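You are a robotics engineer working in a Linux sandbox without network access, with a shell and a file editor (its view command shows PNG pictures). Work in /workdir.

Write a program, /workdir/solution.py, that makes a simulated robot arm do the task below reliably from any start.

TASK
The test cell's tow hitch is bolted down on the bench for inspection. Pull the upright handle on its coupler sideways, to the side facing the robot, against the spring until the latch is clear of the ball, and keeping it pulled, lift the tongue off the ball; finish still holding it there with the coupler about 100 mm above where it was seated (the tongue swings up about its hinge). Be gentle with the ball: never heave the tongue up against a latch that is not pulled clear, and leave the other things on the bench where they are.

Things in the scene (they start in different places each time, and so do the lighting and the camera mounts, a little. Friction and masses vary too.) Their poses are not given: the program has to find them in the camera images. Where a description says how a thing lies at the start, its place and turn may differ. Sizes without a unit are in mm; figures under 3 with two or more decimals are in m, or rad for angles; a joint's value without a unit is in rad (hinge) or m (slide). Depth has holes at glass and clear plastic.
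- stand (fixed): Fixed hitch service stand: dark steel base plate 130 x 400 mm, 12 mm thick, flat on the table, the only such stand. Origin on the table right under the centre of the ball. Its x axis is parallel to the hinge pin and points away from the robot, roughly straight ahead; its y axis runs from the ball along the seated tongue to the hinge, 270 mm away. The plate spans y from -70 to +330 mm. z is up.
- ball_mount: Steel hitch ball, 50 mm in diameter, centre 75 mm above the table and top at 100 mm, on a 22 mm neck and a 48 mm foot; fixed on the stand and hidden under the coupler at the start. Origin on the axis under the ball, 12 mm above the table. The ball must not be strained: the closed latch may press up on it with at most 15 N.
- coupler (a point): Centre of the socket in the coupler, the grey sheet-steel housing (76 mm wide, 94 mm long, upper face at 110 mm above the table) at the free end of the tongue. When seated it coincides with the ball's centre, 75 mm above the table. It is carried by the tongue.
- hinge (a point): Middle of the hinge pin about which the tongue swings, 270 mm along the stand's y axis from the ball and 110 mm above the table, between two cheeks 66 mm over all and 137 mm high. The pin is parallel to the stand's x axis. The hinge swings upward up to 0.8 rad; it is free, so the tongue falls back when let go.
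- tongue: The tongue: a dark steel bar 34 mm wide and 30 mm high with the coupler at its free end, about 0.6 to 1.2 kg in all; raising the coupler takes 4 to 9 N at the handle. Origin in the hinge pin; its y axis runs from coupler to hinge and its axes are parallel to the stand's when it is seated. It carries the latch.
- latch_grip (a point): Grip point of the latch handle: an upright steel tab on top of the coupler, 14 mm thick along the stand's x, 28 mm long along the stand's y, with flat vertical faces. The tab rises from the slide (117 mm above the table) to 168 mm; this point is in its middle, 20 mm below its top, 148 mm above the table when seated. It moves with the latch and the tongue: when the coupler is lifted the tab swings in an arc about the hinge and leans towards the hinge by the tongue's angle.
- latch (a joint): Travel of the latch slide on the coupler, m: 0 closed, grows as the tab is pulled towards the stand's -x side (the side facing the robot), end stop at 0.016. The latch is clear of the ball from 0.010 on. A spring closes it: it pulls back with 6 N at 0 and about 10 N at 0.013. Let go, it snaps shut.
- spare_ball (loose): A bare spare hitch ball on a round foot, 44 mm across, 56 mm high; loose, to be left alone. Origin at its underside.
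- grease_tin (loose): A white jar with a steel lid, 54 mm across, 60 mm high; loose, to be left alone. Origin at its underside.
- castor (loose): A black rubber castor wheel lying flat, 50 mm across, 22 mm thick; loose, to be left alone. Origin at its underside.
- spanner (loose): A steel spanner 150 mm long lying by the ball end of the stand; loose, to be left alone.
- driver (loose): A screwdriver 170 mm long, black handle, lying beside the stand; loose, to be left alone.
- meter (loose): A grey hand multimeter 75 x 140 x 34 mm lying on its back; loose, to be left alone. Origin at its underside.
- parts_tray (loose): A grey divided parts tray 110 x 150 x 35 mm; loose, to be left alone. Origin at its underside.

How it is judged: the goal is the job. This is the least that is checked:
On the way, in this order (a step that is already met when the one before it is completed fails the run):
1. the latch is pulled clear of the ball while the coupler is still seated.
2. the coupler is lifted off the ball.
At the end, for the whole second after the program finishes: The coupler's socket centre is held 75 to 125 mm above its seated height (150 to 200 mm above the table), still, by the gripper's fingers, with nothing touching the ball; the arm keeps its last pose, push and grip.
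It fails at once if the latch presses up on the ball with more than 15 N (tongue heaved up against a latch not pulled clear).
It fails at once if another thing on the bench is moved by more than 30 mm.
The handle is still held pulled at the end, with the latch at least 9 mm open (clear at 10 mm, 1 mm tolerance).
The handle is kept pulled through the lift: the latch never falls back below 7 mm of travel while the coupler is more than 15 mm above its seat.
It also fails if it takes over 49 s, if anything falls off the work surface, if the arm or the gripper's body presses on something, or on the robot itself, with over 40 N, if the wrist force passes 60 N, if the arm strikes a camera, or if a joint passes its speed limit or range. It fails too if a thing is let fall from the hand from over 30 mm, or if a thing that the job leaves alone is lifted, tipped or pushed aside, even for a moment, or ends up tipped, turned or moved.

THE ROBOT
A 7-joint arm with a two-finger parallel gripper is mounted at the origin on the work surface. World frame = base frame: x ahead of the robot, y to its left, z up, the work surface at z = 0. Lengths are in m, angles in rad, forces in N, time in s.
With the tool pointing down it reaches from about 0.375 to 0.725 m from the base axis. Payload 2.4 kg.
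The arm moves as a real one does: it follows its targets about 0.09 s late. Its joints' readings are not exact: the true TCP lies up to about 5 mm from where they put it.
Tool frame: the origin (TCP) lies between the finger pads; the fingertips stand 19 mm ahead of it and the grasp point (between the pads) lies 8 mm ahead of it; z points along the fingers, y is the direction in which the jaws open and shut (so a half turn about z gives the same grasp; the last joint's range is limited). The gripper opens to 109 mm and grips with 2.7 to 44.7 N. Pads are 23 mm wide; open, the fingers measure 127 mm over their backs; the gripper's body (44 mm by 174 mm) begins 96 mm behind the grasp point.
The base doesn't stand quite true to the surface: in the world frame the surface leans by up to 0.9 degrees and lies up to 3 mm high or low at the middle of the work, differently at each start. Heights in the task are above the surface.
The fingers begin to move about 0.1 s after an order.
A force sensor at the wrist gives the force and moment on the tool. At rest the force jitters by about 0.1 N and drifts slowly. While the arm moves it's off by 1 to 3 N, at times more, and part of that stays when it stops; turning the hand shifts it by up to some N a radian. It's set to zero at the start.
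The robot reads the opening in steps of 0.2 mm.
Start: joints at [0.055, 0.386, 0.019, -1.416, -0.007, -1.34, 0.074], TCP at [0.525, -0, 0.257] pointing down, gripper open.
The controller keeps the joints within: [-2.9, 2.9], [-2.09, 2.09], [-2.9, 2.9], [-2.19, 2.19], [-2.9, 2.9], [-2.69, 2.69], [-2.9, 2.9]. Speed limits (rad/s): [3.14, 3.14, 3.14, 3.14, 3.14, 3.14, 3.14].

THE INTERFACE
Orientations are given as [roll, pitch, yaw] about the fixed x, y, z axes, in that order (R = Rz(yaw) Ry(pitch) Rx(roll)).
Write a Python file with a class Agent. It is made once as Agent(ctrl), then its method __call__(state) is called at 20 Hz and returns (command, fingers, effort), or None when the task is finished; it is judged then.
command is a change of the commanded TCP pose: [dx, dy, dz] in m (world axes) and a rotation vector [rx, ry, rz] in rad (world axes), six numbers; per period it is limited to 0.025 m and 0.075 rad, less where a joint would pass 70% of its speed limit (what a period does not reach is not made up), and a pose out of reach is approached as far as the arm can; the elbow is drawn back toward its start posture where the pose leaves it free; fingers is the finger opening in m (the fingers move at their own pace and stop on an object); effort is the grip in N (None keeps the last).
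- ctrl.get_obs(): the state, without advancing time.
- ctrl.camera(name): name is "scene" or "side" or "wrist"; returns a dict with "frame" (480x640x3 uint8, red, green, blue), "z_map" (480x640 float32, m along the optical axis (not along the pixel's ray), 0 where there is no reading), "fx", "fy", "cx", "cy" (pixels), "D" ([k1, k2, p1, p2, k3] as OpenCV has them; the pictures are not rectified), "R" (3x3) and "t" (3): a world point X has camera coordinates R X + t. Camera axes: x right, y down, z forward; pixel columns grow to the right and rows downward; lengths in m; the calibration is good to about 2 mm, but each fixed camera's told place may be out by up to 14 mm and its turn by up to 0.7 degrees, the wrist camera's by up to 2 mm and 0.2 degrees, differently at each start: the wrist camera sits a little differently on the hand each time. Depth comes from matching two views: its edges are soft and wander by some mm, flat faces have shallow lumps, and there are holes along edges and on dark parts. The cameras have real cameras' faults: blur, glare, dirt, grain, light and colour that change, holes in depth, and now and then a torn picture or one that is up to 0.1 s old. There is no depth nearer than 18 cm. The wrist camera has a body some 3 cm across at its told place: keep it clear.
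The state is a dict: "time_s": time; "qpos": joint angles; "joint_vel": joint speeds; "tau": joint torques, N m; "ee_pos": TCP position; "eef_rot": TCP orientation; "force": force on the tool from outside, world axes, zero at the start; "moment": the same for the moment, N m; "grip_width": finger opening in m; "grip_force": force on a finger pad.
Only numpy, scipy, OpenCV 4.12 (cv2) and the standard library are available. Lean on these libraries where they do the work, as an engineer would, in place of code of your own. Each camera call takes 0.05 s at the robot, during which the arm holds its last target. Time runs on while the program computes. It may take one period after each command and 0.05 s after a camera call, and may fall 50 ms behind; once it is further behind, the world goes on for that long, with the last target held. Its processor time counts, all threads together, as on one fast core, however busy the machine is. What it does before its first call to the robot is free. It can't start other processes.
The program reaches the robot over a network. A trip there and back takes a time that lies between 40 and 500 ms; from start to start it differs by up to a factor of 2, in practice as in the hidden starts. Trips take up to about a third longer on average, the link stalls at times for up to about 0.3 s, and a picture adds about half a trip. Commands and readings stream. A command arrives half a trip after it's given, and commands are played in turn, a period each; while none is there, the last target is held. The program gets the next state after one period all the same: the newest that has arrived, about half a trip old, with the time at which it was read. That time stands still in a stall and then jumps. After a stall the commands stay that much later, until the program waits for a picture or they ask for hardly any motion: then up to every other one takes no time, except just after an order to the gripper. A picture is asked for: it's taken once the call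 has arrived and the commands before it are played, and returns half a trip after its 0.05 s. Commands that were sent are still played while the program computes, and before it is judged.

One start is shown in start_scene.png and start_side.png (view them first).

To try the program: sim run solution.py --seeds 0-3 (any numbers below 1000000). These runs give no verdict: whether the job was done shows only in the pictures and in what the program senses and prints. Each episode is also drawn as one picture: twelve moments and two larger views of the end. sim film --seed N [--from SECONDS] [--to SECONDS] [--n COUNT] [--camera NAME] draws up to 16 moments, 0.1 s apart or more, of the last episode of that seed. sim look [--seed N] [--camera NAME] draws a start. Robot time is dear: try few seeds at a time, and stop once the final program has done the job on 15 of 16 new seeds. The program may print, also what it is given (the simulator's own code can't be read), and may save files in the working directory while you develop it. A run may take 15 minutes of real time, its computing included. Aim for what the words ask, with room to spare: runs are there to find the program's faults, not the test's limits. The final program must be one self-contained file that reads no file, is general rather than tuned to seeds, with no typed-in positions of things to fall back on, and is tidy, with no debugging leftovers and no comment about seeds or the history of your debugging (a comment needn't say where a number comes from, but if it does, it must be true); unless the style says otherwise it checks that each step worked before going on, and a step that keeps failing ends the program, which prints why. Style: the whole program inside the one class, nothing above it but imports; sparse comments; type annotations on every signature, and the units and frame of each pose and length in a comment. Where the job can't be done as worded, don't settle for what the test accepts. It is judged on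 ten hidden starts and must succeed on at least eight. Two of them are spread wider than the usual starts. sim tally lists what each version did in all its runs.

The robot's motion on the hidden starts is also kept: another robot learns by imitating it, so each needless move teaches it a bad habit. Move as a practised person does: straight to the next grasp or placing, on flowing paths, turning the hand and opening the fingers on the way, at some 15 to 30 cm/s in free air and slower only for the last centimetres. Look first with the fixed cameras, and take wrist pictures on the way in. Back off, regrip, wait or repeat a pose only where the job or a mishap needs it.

View /workdir/start_scene.png

View /workdir/start_side.png

```bash
cd /workdir; ls -la; sim --help; nproc; python3 -c "import matplotlib; print('mpl')"
```

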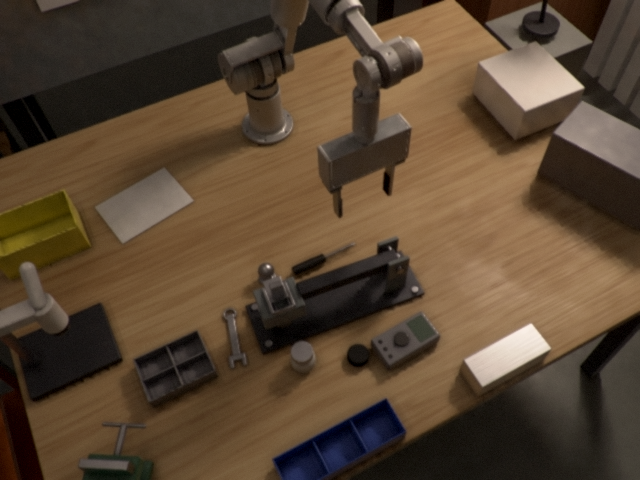

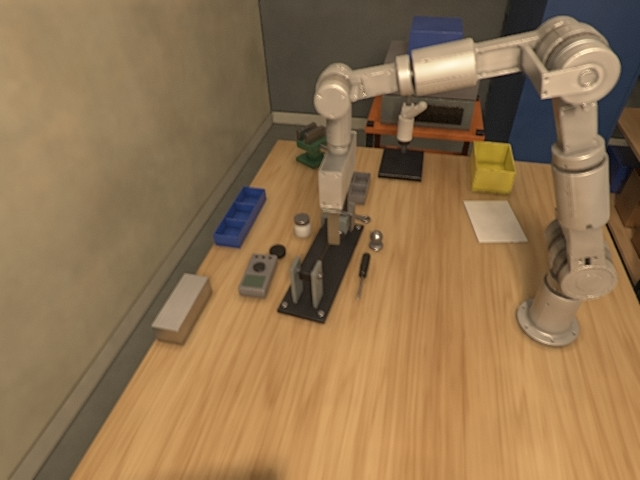

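```text
total 768
drwxr-xr-x  3 agent agent   4096 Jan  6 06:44 .
drwxr-xr-x 23 root  root    4096 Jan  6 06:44 ..
drwxr-xr-x  2 agent agent   4096 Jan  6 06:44 pics
-rw-r--r--  1 agent agent 409145 Jan  1  1970 start_scene.png
-rw-r--r--  1 agent agent 361540 Jan  1  1970 start_side.png
usage: sim [-h] {run,look,film,tally} ...

positional arguments:
  {run,look,film,tally}

options:
  -h, --help            show this help message and exit
4
Traceback (most recent call last):
  File "<string>", line 1, in <module>
    import matplotlib; print('mpl')
    ^^^^^^^^^^^^^^^^^
ModuleNotFoundError: No module named 'matplotlib'
```

```bash
cd /workdir; sim run --help; sim look --help; sim film --help; sim tally; ls pics
```

```text
usage: sim run [-h] [--seeds SEEDS] [--film] program

positional arguments:
  program

options:
  -h, --help     show this help message and exit
  --seeds SEEDS
  --film
usage: sim look [-h] [--seed SEED] [--camera CAMERA]

options:
  -h, --help       show this help message and exit
  --seed SEED
  --camera CAMERA
usage: sim film [-h] [--seed SEED] [--from START] [--to STOP] [--n N]
                [--camera CAMERA]

options:
  -h, --help       show this help message and exit
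  --seed SEED
  --from START
  --to STOP
  --n N
  --camera CAMERA
no runs yet
```

```bash
cd /workdir; mkdir -p dev data; cat > dev/probe.py <<'E'
import numpy as np, pickle, time, os
class Agent:
    def __init__(s, ctrl):
        s.c=ctrl
    def __call__(s, st):
        d={'st':st}
        print(st)
        for n in ['scene','side','wrist']:
            d[n]=s.c.camera(n); print(n, s.c.get_obs()['time_s'], {k:v for k,v in d[n].items() if k not in('frame','z_map')})
        k=len(os.listdir('/workdir/data'))
        pickle.dump(d,open(f'/workdir/data/p{time.time():.2f}_{os.getpid()}.pk','wb'))
        return None
E
sim run dev/probe.py --seeds 0-3; ls data pics
```

```text
seed 0: ran (2.22 s)
  peaks (forces smoothed over 0.04 s; joint_speed as a share of its limit): {'wrist_N': 0.23, 'joint_speed': 0.0}
  printed:
    {'time_s': 0.0, 'qpos': array([ 0.05729104,  0.38824847,  0.02178857, -1.41925658, -0.00476601,
           -1.34042815,  0.07263189]), 'joint_vel': array([-0.00614145, -0.0022055 , -0.000234  ,  0.00059304, -0.00191142,
           -0.00055036,  0.00534474]), 'tau': array([-2.06301926e-01, -1.92681450e+01, -1.06329697e+00,  8.48475661e+00,
           -3.82451530e-01, -1.52611092e-02,  1.21777064e-02]), 'ee_pos': array([0.52373086, 0.00318672, 0.25493901]), 'eef_rot': array([-3.13844103,  0.00649653,  0.00596533]), 'force': array([0., 0., 0.]), 'moment': array([-0.00247151, -0.00159866, -0.00371754]), 'grip_force': 0.0, 'grip_width': 0.108817}
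    scene 0.2083 {'fx': 603.4666666666667, 'fy': 603.4666666666667, 'cx': 337.5, 'cy': 254.5666666666667, 'D': array([-0.0103,  0.    ,  0.    ,  0.    ,  0.    ]), 'R': array([[ 0.4635259 ,  0.88598918,  0.01291931],
           [ 0.74990929, -0.38448259, -0.53833929],
           [-0.47199554,  0.25922251, -0.84262916]]), 't': array([-0.20014511, -0.38301382,  1.7346434 ])}
    side 0.5333 {'fx': 431.4, 'fy': 430.9333333333333, 'cx': 329.1466666666667, 'cy': 240.1, 'D': array([-5.457e-02,  6.415e-02,  2.800e-04, -1.000e-05, -2.073e-02]), 'R': array([[-0.97007906, -0.24208245,  0.01851217],
           [-0.17450117,  0.64218635, -0.74642215],
           [ 0.16880744, -0.7273189 , -0.6652152 ]]), 't': array([0.53693166, 0.23024555, 1.05289254])}
    wrist 0.8417 {'fx': 333.73333333333335, 'fy': 338.46666666666664, 'cx': 319.5, 'cy': 239.5, 'D': array([-0.0428, -0.001 ,  0.    ,  0.    ,  0.    ]), 'R': array([[ 0.0058347 , -0.99997759, -0.00328171],
           [-0.96557353, -0.00648739,  0.26004938],
           [-0.26006484,  0.00165142, -0.96558974]]), 't': array([0.02290055, 0.47067926, 0.55561163])}
seed 1: ran (1.87 s)
  peaks (forces smoothed over 0.04 s; joint_speed as a share of its limit): {'wrist_N': 0.03, 'joint_speed': 0.0}
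  printed:
    {'time_s': 0.0, 'qpos': array([ 0.05493178,  0.38573625,  0.02188818, -1.41926323, -0.0047371 ,
           -1.34186158,  0.07542274]), 'joint_vel': array([-0.00092006, -0.00035028,  0.00103678,  0.0005774 ,  0.00113908,
           -0.00017719,  0.00046057]), 'tau': array([-1.30638760e-01, -2.36607699e+01, -1.02091114e+00,  8.54684885e+00,
           -3.52118576e-01,  7.34033899e-02,  2.03416987e-02]), 'ee_pos': array([0.52320743, 0.00196832, 0.25624832]), 'eef_rot': array([-3.13836631e+00,  5.43691185e-03,  9.06485403e-04]), 'force': array([0., 0., 0.]), 'moment': array([ 0.0036685 , -0.00839337,  0.00248326]), 'grip_force': 0.0, 'grip_width': 0.108817}
    scene 0.1333 {'fx': 603.4666666666667, 'fy': 603.4666666666667, 'cx': 337.5, 'cy': 254.5666666666667, 'D': array([-0.0103,  0.    ,  0.    ,  0.    ,  0.    ]), 'R': array([[ 0.48747716,  0.87313028,  0.00308876],
           [ 0.72535885, -0.40300071, -0.55807255],
           [-0.48602527,  0.27428808, -0.82978641]]), 't': array([-0.22530976, -0.38463613,  1.70944336])}
    side 0.3333 {'fx': 431.4, 'fy': 430.9333333333333, 'cx': 329.1466666666667, 'cy': 240.1, 'D': array([-5.457e-02,  6.415e-02,  2.800e-04, -1.000e-05, -2.073e-02]), 'R': array([[-9.78198639e-01, -2.07670405e-01, -6.52855150e-04],
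           [-1.37090003e-01,  6.48095814e-01, -7.49118246e-01],
           [ 1.55992802e-01, -7.32696949e-01, -6.62435980e-01]]), 't': array([0.54541392, 0.20675284, 1.07823743])}
    wrist 0.5333 {'fx': 333.73333333333335, 'fy': 338.46666666666664, 'cx': 319.5, 'cy': 239.5, 'D': array([-0.0428, -0.001 ,  0.    ,  0.    ,  0.    ]), 'R': array([[ 6.73078457e-04, -9.99994275e-01, -3.31626371e-03],
           [-9.65914928e-01, -1.50857766e-03,  2.58855317e-01],
           [-2.58858838e-01,  3.02899869e-03, -9.65910414e-01]]), 't': array([0.0243511 , 0.47032863, 0.556234  ])}
seed 2: ran (2.09 s)
  peaks (forces smoothed over 0.04 s; joint_speed as a share of its limit): {'wrist_N': 0.23, 'joint_speed': 0.0}
  printed:
    {'time_s': 0.0, 'qpos': array([ 0.05738185,  0.3857353 ,  0.02194502, -1.41927916, -0.00457136,
           -1.33863013,  0.07474441]), 'joint_vel': array([ 5.85218533e-04, -7.71752473e-05,  6.27228693e-04, -6.78097584e-04,
            2.02751607e-03,  6.46652861e-04,  9.23803329e-05]), 'tau': array([-3.21564718e-01, -2.40784890e+01, -1.05265861e+00,  8.49845427e+00,
           -3.97390804e-01,  9.00458347e-03,  5.50836893e-03]), 'ee_pos': array([0.5242217 , 0.00340945, 0.25623207]), 'eef_rot': array([-3.13794036e+00,  2.24057317e-03,  4.03884222e-03]), 'force': array([0., 0., 0.]), 'moment': array([ 0.0009239 ,  0.00482005, -0.00262518]), 'grip_force': 0.0, 'grip_width': 0.108817}
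    scene 0.2417 {'fx': 603.4666666666667, 'fy': 603.4666666666667, 'cx': 337.5, 'cy': 254.5666666666667, 'D': array([-0.0103,  0.    ,  0.    ,  0.    ,  0.    ]), 'R': array([[ 0.45727369,  0.88931221,  0.00495669],
           [ 0.7529111 , -0.38415952, -0.53436537],
           [-0.47331348,  0.24808317, -0.84523907]]), 't': array([-0.19625661, -0.41033758,  1.71809108])}
    side 0.4833 {'fx': 431.4, 'fy': 430.9333333333333, 'cx': 329.1466666666667, 'cy': 240.1, 'D': array([-5.457e-02,  6.415e-02,  2.800e-04, -1.000e-05, -2.073e-02]), 'R': array([[-0.96935789, -0.24552816, -0.00782393],
           [-0.15906904,  0.65164621, -0.74165643],
           [ 0.18719597, -0.71768596, -0.67073432]]), 't': array([0.56302245, 0.22647387, 1.08329641])}
    wrist 0.7333 {'fx': 333.73333333333335, 'fy': 338.46666666666664, 'cx': 319.5, 'cy': 239.5, 'D': array([-0.0428, -0.001 ,  0.    ,  0.    ,  0.    ]), 'R': array([[ 0.00377859, -0.99998615, -0.00366373],
           [-0.96672017, -0.00459007,  0.25579492],
           [-0.25580819,  0.00257526, -0.96672413]]), 't': array([0.02419446, 0.47252165, 0.55508579])}
seed 3: ran (1.99 s)
  peaks (forces smoothed over 0.04 s; joint_speed as a share of its limit): {'wrist_N': 0.01, 'joint_speed': 0.0}
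  printed:
    {'time_s': 0.0, 'qpos': array([ 0.05521564,  0.38573683,  0.02189296, -1.41637709, -0.00472594,
           -1.33778876,  0.07564333]), 'joint_vel': array([ 1.05862021e-04,  6.95626488e-05, -3.32565829e-04, -1.54516967e-04,
           -4.30515800e-05, -8.24889113e-04, -1.03398176e-04]), 'tau': array([-3.15612244e-02, -2.43902044e+01, -1.11914184e+00,  1.03755023e+01,
           -3.62457348e-01, -1.45441263e-02,  1.47663546e-02]), 'ee_pos': array([0.52566024, 0.00230135, 0.25724354]), 'eef_rot': array([-3.13783222e+00, -1.50004492e-03,  9.34092221e-04]), 'force': array([0., 0., 0.]), 'moment': array([-0.00244155, -0.00339419, -0.00519031]), 'grip_force': 0.0, 'grip_width': 0.108817}
    scene 0.1583 {'fx': 603.4666666666667, 'fy': 603.4666666666667, 'cx': 337.5, 'cy': 254.5666666666667, 'D': array([-0.0103,  0.    ,  0.    ,  0.    ,  0.    ]), 'R': array([[ 0.45926879,  0.88828151,  0.00530377],
           [ 0.75989538, -0.38978308, -0.52021935],
           [-0.46003391,  0.24295082, -0.85401622]]), 't': array([-0.18797621, -0.42564832,  1.71448012])}
    side 0.4167 {'fx': 431.4, 'fy': 430.9333333333333, 'cx': 329.1466666666667, 'cy': 240.1, 'D': array([-5.457e-02,  6.415e-02,  2.800e-04, -1.000e-05, -2.073e-02]), 'R': array([[-0.97302241, -0.23057826, -0.00781441],
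           [-0.13913338,  0.61347715, -0.77735943],
           [ 0.18403614, -0.7553009 , -0.62900815]]), 't': array([0.52747682, 0.23327415, 1.06499394])}
    wrist 0.6417 {'fx': 333.73333333333335, 'fy': 338.46666666666664, 'cx': 319.5, 'cy': 239.5, 'D': array([-0.0428, -0.001 ,  0.    ,  0.    ,  0.    ]), 'R': array([[ 7.33228473e-04, -9.99992313e-01, -3.85172625e-03],
           [-9.67703560e-01, -1.68052427e-03,  2.52085295e-01],
           [-2.52089830e-01,  3.54249309e-03, -9.67697354e-01]]), 't': array([0.0247921 , 0.47514211, 0.55475842])}
4 run
data:
p1799217893.14_895.pk
p1799217893.28_896.pk
p1799217893.50_893.pk
p1799217893.81_892.pk

pics:
```

```bash
cd /workdir; cat > dev/v.py <<'E'
import pickle,glob,numpy as np,cv2
def cloud(c):
    h,w=c['z_map'].shape
    u,v=np.meshgrid(np.arange(w),np.arange(h))
    K=np.array([[c['fx'],0,c['cx']],[0,c['fy'],c['cy']],[0,0,1]])
    n=cv2.undistortPoints(np.stack([u,v],-1).reshape(-1,1,2).astype(np.float32),K,c['D']).reshape(h,w,2)
    z=c['z_map']
    P=np.dstack([n*z[...,None],z])
    return (P-c['t'])@c['R']
def hm(c,zm=0.2):
    P=cloud(c); im=cv2.applyColorMap(np.clip(P[...,2]/zm*255,0,255).astype(np.uint8),cv2.COLORMAP_TURBO); im[c['z_map']==0]=0; return im
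if __name__=='__main__':
  fs=sorted(glob.glob('data/p*.pk'))
  for n in ['scene','side','wrist']:
    rows=[]
    for f in fs:
        c=pickle.load(open(f,'rb'))[n]
        rows.append(np.vstack([c['frame'][...,::-1],hm(c)]))
    cv2.imwrite(f'dev/{n}.png',np.hstack(rows[:3]))
E
python3 dev/v.py
```

View /workdir/dev/scene.png

View /workdir/dev/wrist.png

View /workdir/dev/side.png

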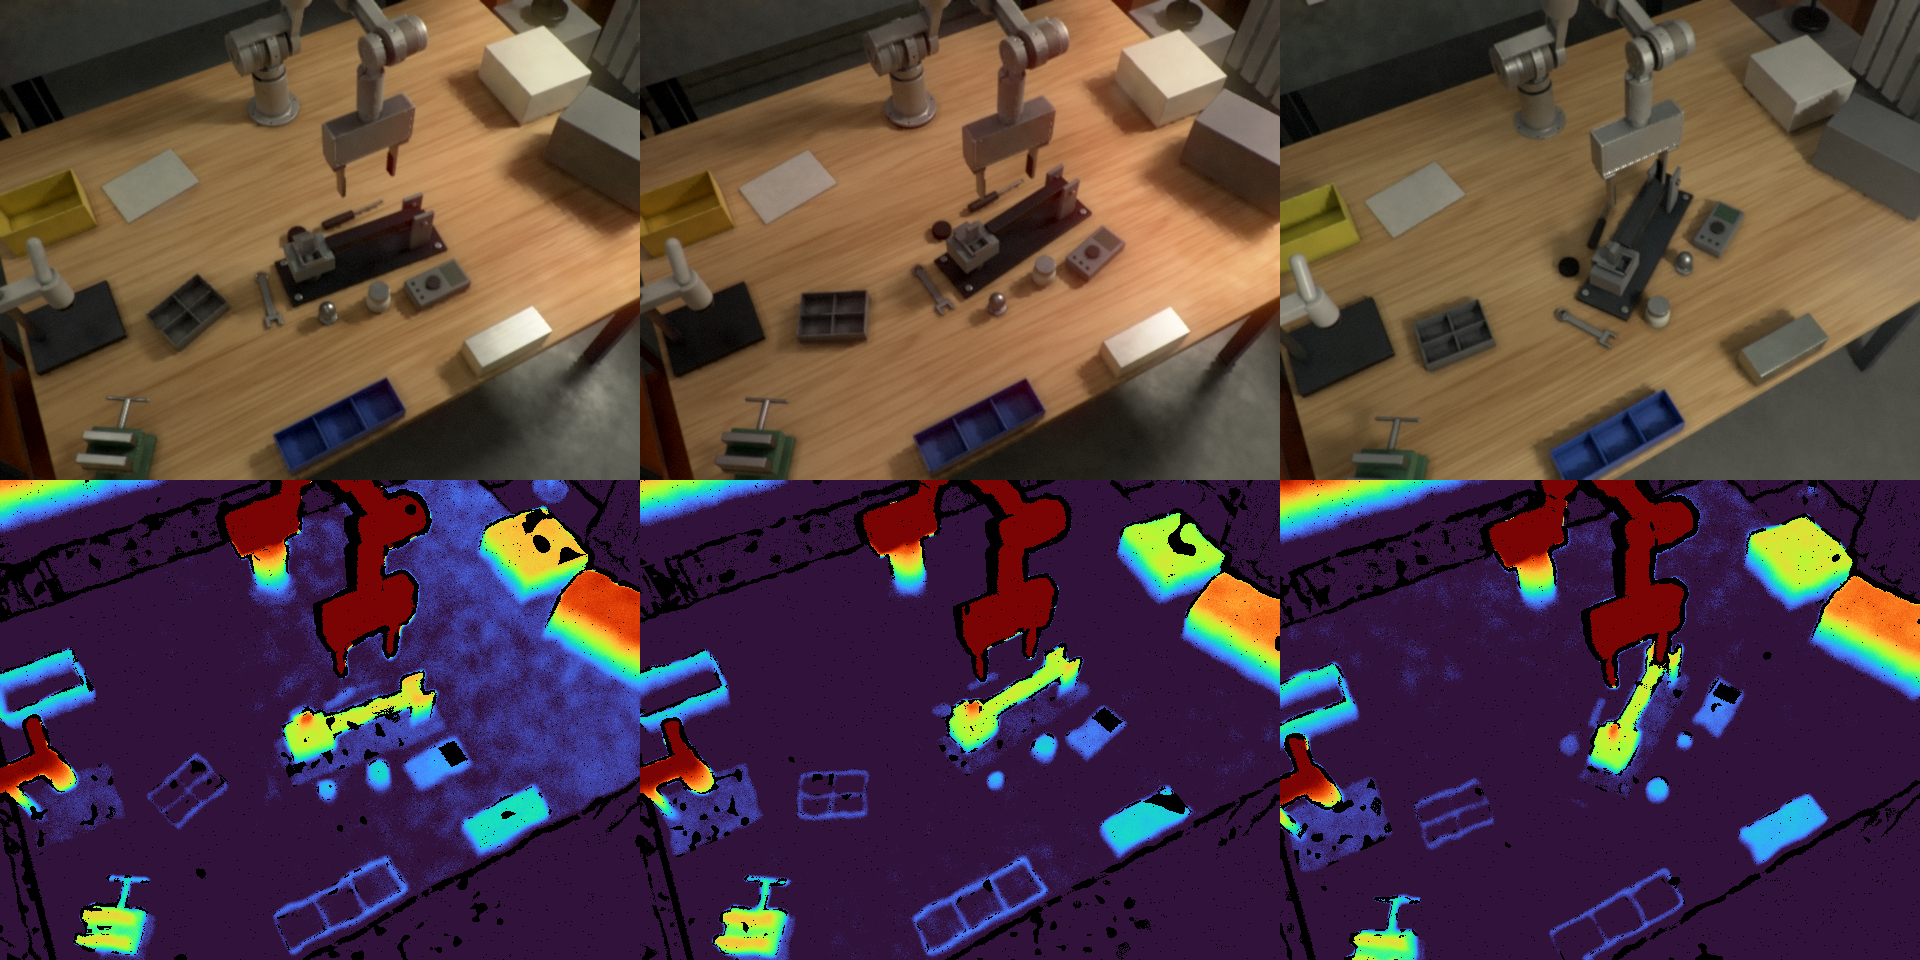

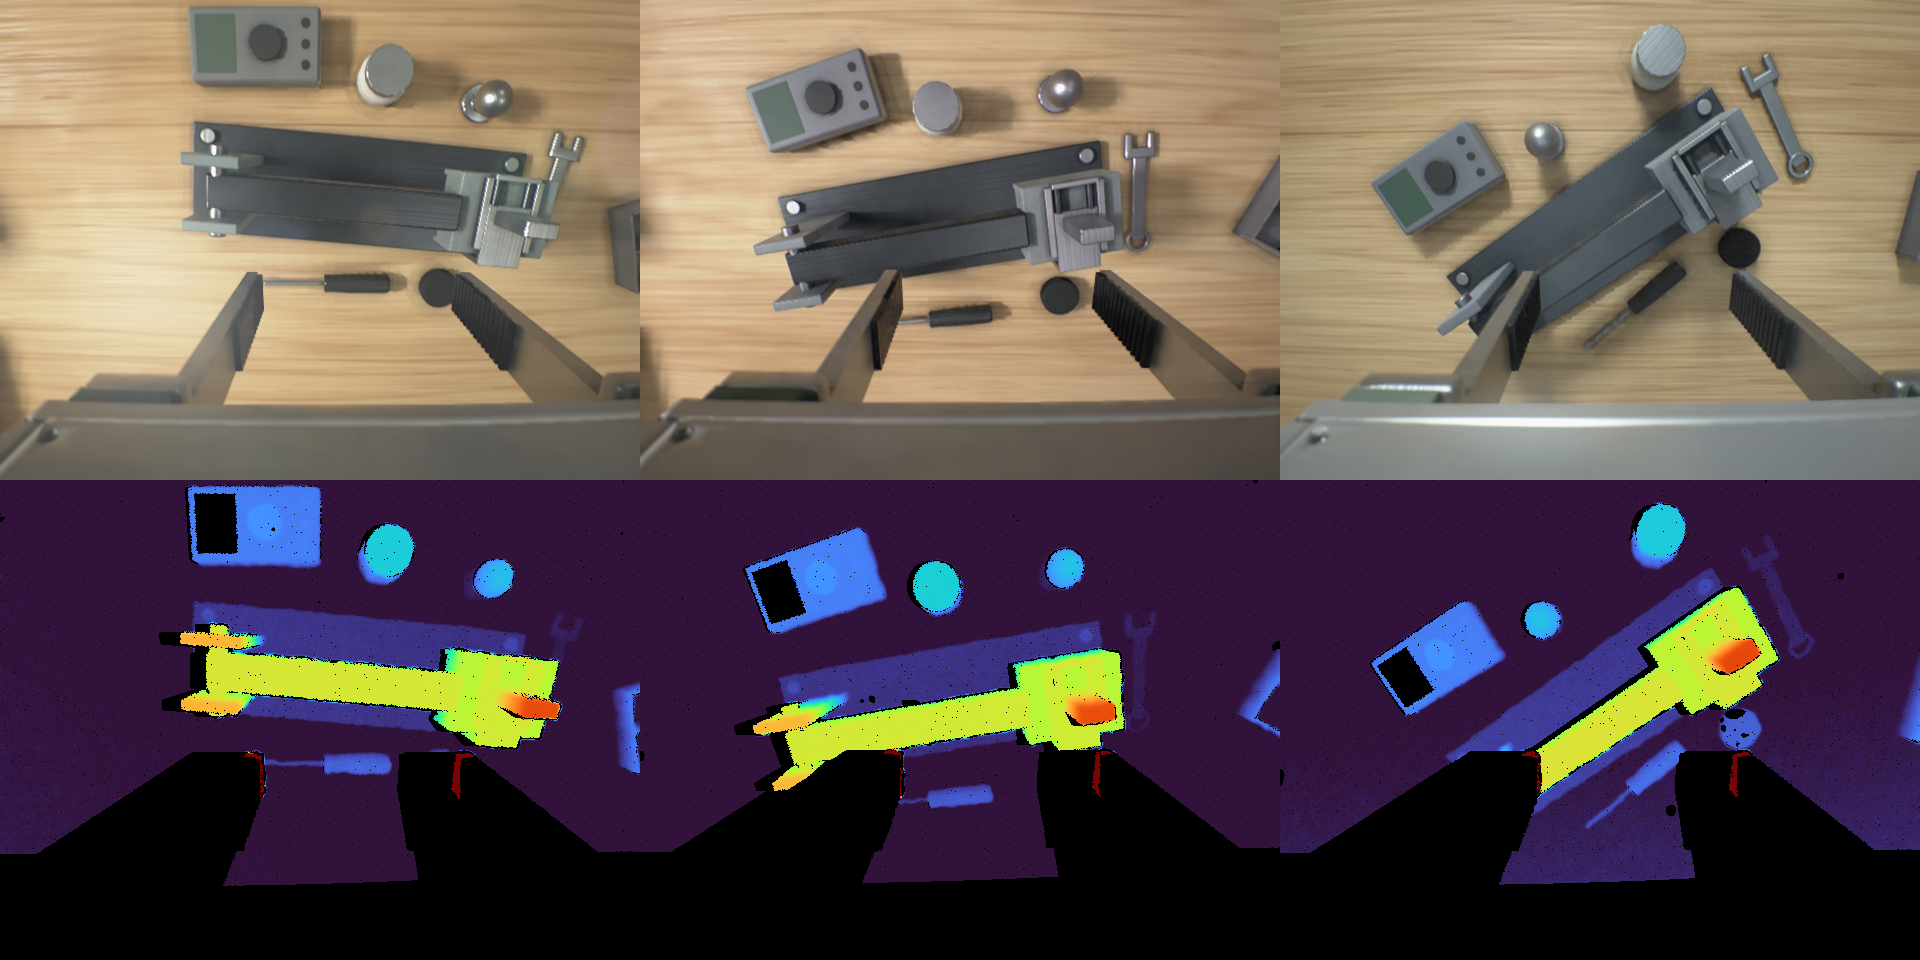

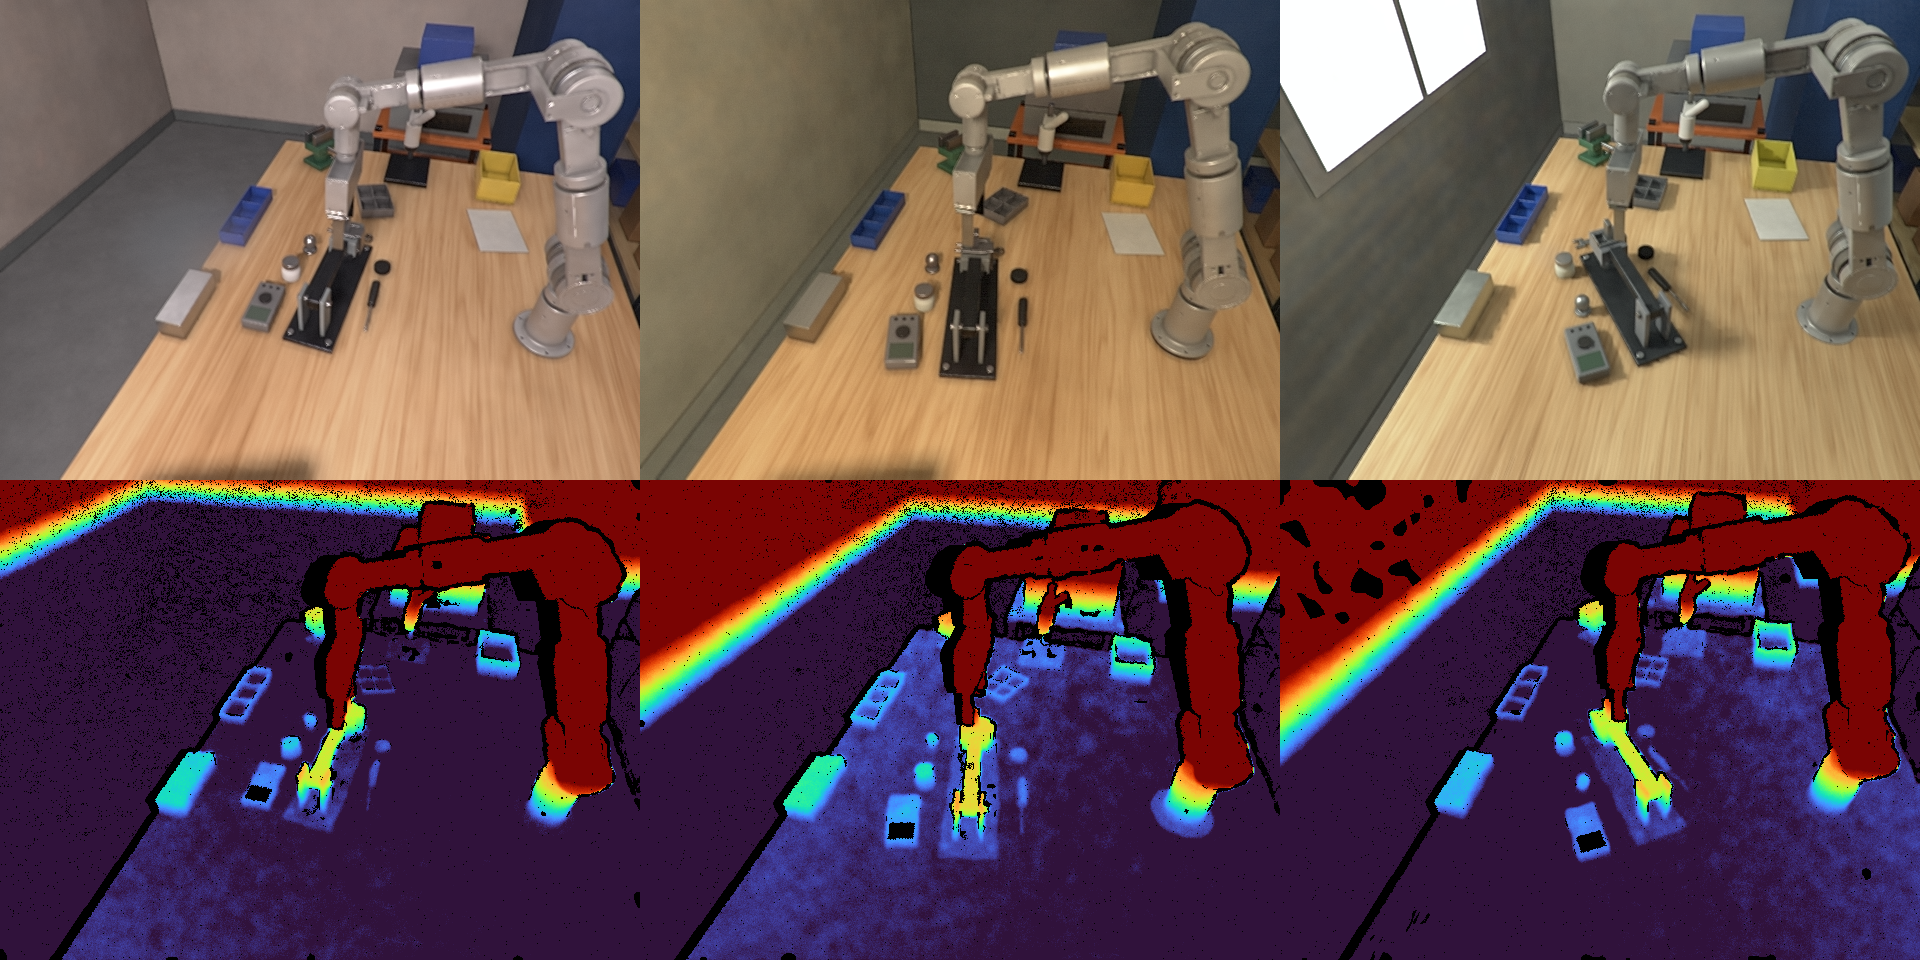

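```bash
cd /workdir; cat > dev/g.py <<'E'
import sys; sys.path.insert(0,'dev')
from v import *
np.set_printoptions(precision=4,suppress=True)
rows=[]
for f in sorted(glob.glob('data/p*.pk')):
    d=pickle.load(open(f,'rb')); c=d['wrist']
    P=cloud(c); ok=c['z_map']>0; col=c['frame'][ok]; P=P[ok]
    T=P[abs(P[:,2])<0.02]
    for th in (.02,.005,.003,.002):
        A=np.c_[T[:,:2],np.ones(len(T))]; w=np.linalg.lstsq(A,T[:,2],rcond=None)[0]; r=T[:,2]-A@w; T=T[abs(r)<th]
    n=np.array([-w[0],-w[1],1]);n/=np.linalg.norm(n)
    h=(P-[0,0,w[2]])@n
    top=P[(h>.161)&(h<.175)]; t=top.mean(0)
    B=P[(h>.112)&(h<.13)&(np.linalg.norm(P[:,:2]-t[:2],axis=1)>.07)&(np.linalg.norm(P[:,:2]-t[:2],axis=1)<.2)]
    y=np.linalg.svd(B-B.mean(0),full_matrices=False)[2][0]; y*=np.sign(y[1]); y-=n*(y@n); y/=np.linalg.norm(y); x=np.cross(y,n)
    R=np.c_[x,y,n]; Q=(P-t)@R; Q[:,2]=h
    print(w,'std',r.std(),'tab',t,'yaw',np.arctan2(x[1],x[0]),'bar x',((B-t)@x).mean(),'bar h',np.median((B-[0,0,w[2]])@n), 'tab h',np.median(h[(h>.161)&(h<.175)]), np.percentile((top-t)@R,[1,99],axis=0).ravel())
    s=2500
    im=np.zeros((400,1000,3),np.uint8); im2=im.copy(); im3=np.zeros((500,1000,3),np.uint8)
    o=np.argsort(h); cm=cv2.applyColorMap(np.clip((h-.08)/.1*255,0,255).astype(np.uint8)[:,None],cv2.COLORMAP_TURBO)[:,0]
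    for i in o:
        if h[i]>.18 or h[i]<.005: continue
        p=(int((Q[i,1]+.07)*s),int(200+Q[i,0]*s))
        cv2.circle(im,p,2,cm[i].tolist(),-1); cv2.circle(im2,p,2,col[i,::-1].tolist(),-1)
    for k in range(-5,33,1):
        cv2.line(im,(int((k*.01+.07)*s),0),(int((k*.01+.07)*s),20 if k%5==0 else 8),(255,255,255))
    rows.append(np.hstack([im,im2]))
cv2.imwrite('dev/g.png',np.vstack(rows))
E
python3 dev/g.py
```

View /workdir/dev/g.png

```text
[-0.0054  0.0059  0.0006] std 0.000903112918702715 tab [ 0.5413 -0.1459  0.1639] yaw -0.0839120013637246 bar x 0.00035760570766868905 bar h 0.11812018823482706 tab h 0.16769758967227266 [-0.007  -0.0182 -0.0058  0.0064  0.0109  0.0028]
[ 0.0057  0.0029 -0.0064] std 0.0009118863198828679 tab [ 0.5387 -0.0815  0.1633] yaw 0.16664676147854673 bar x -0.00011239000383999532 bar h 0.11798257889671382 tab h 0.16742979018226745 [-0.0079 -0.0158 -0.0053  0.0061  0.0119  0.0025]
[-0.0215 -0.003   0.0106] std 0.000898922498898799 tab [ 0.5793 -0.0794  0.1652] yaw 0.6241909753472356 bar x 0.0024749392211095493 bar h 0.1178197266726465 tab h 0.16735662041772686 [-0.0079 -0.015  -0.0054  0.0058  0.0124  0.0025]
[-0.0091  0.0082  0.0052] std 0.0008989849457224692 tab [ 0.5963 -0.0937  0.1668] yaw 0.01645198373692954 bar x 0.0021812219843545563 bar h 0.11849532373119573 tab h 0.16831185911481705 [-0.0063 -0.0149 -0.0064  0.0065  0.0121  0.0024]
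```

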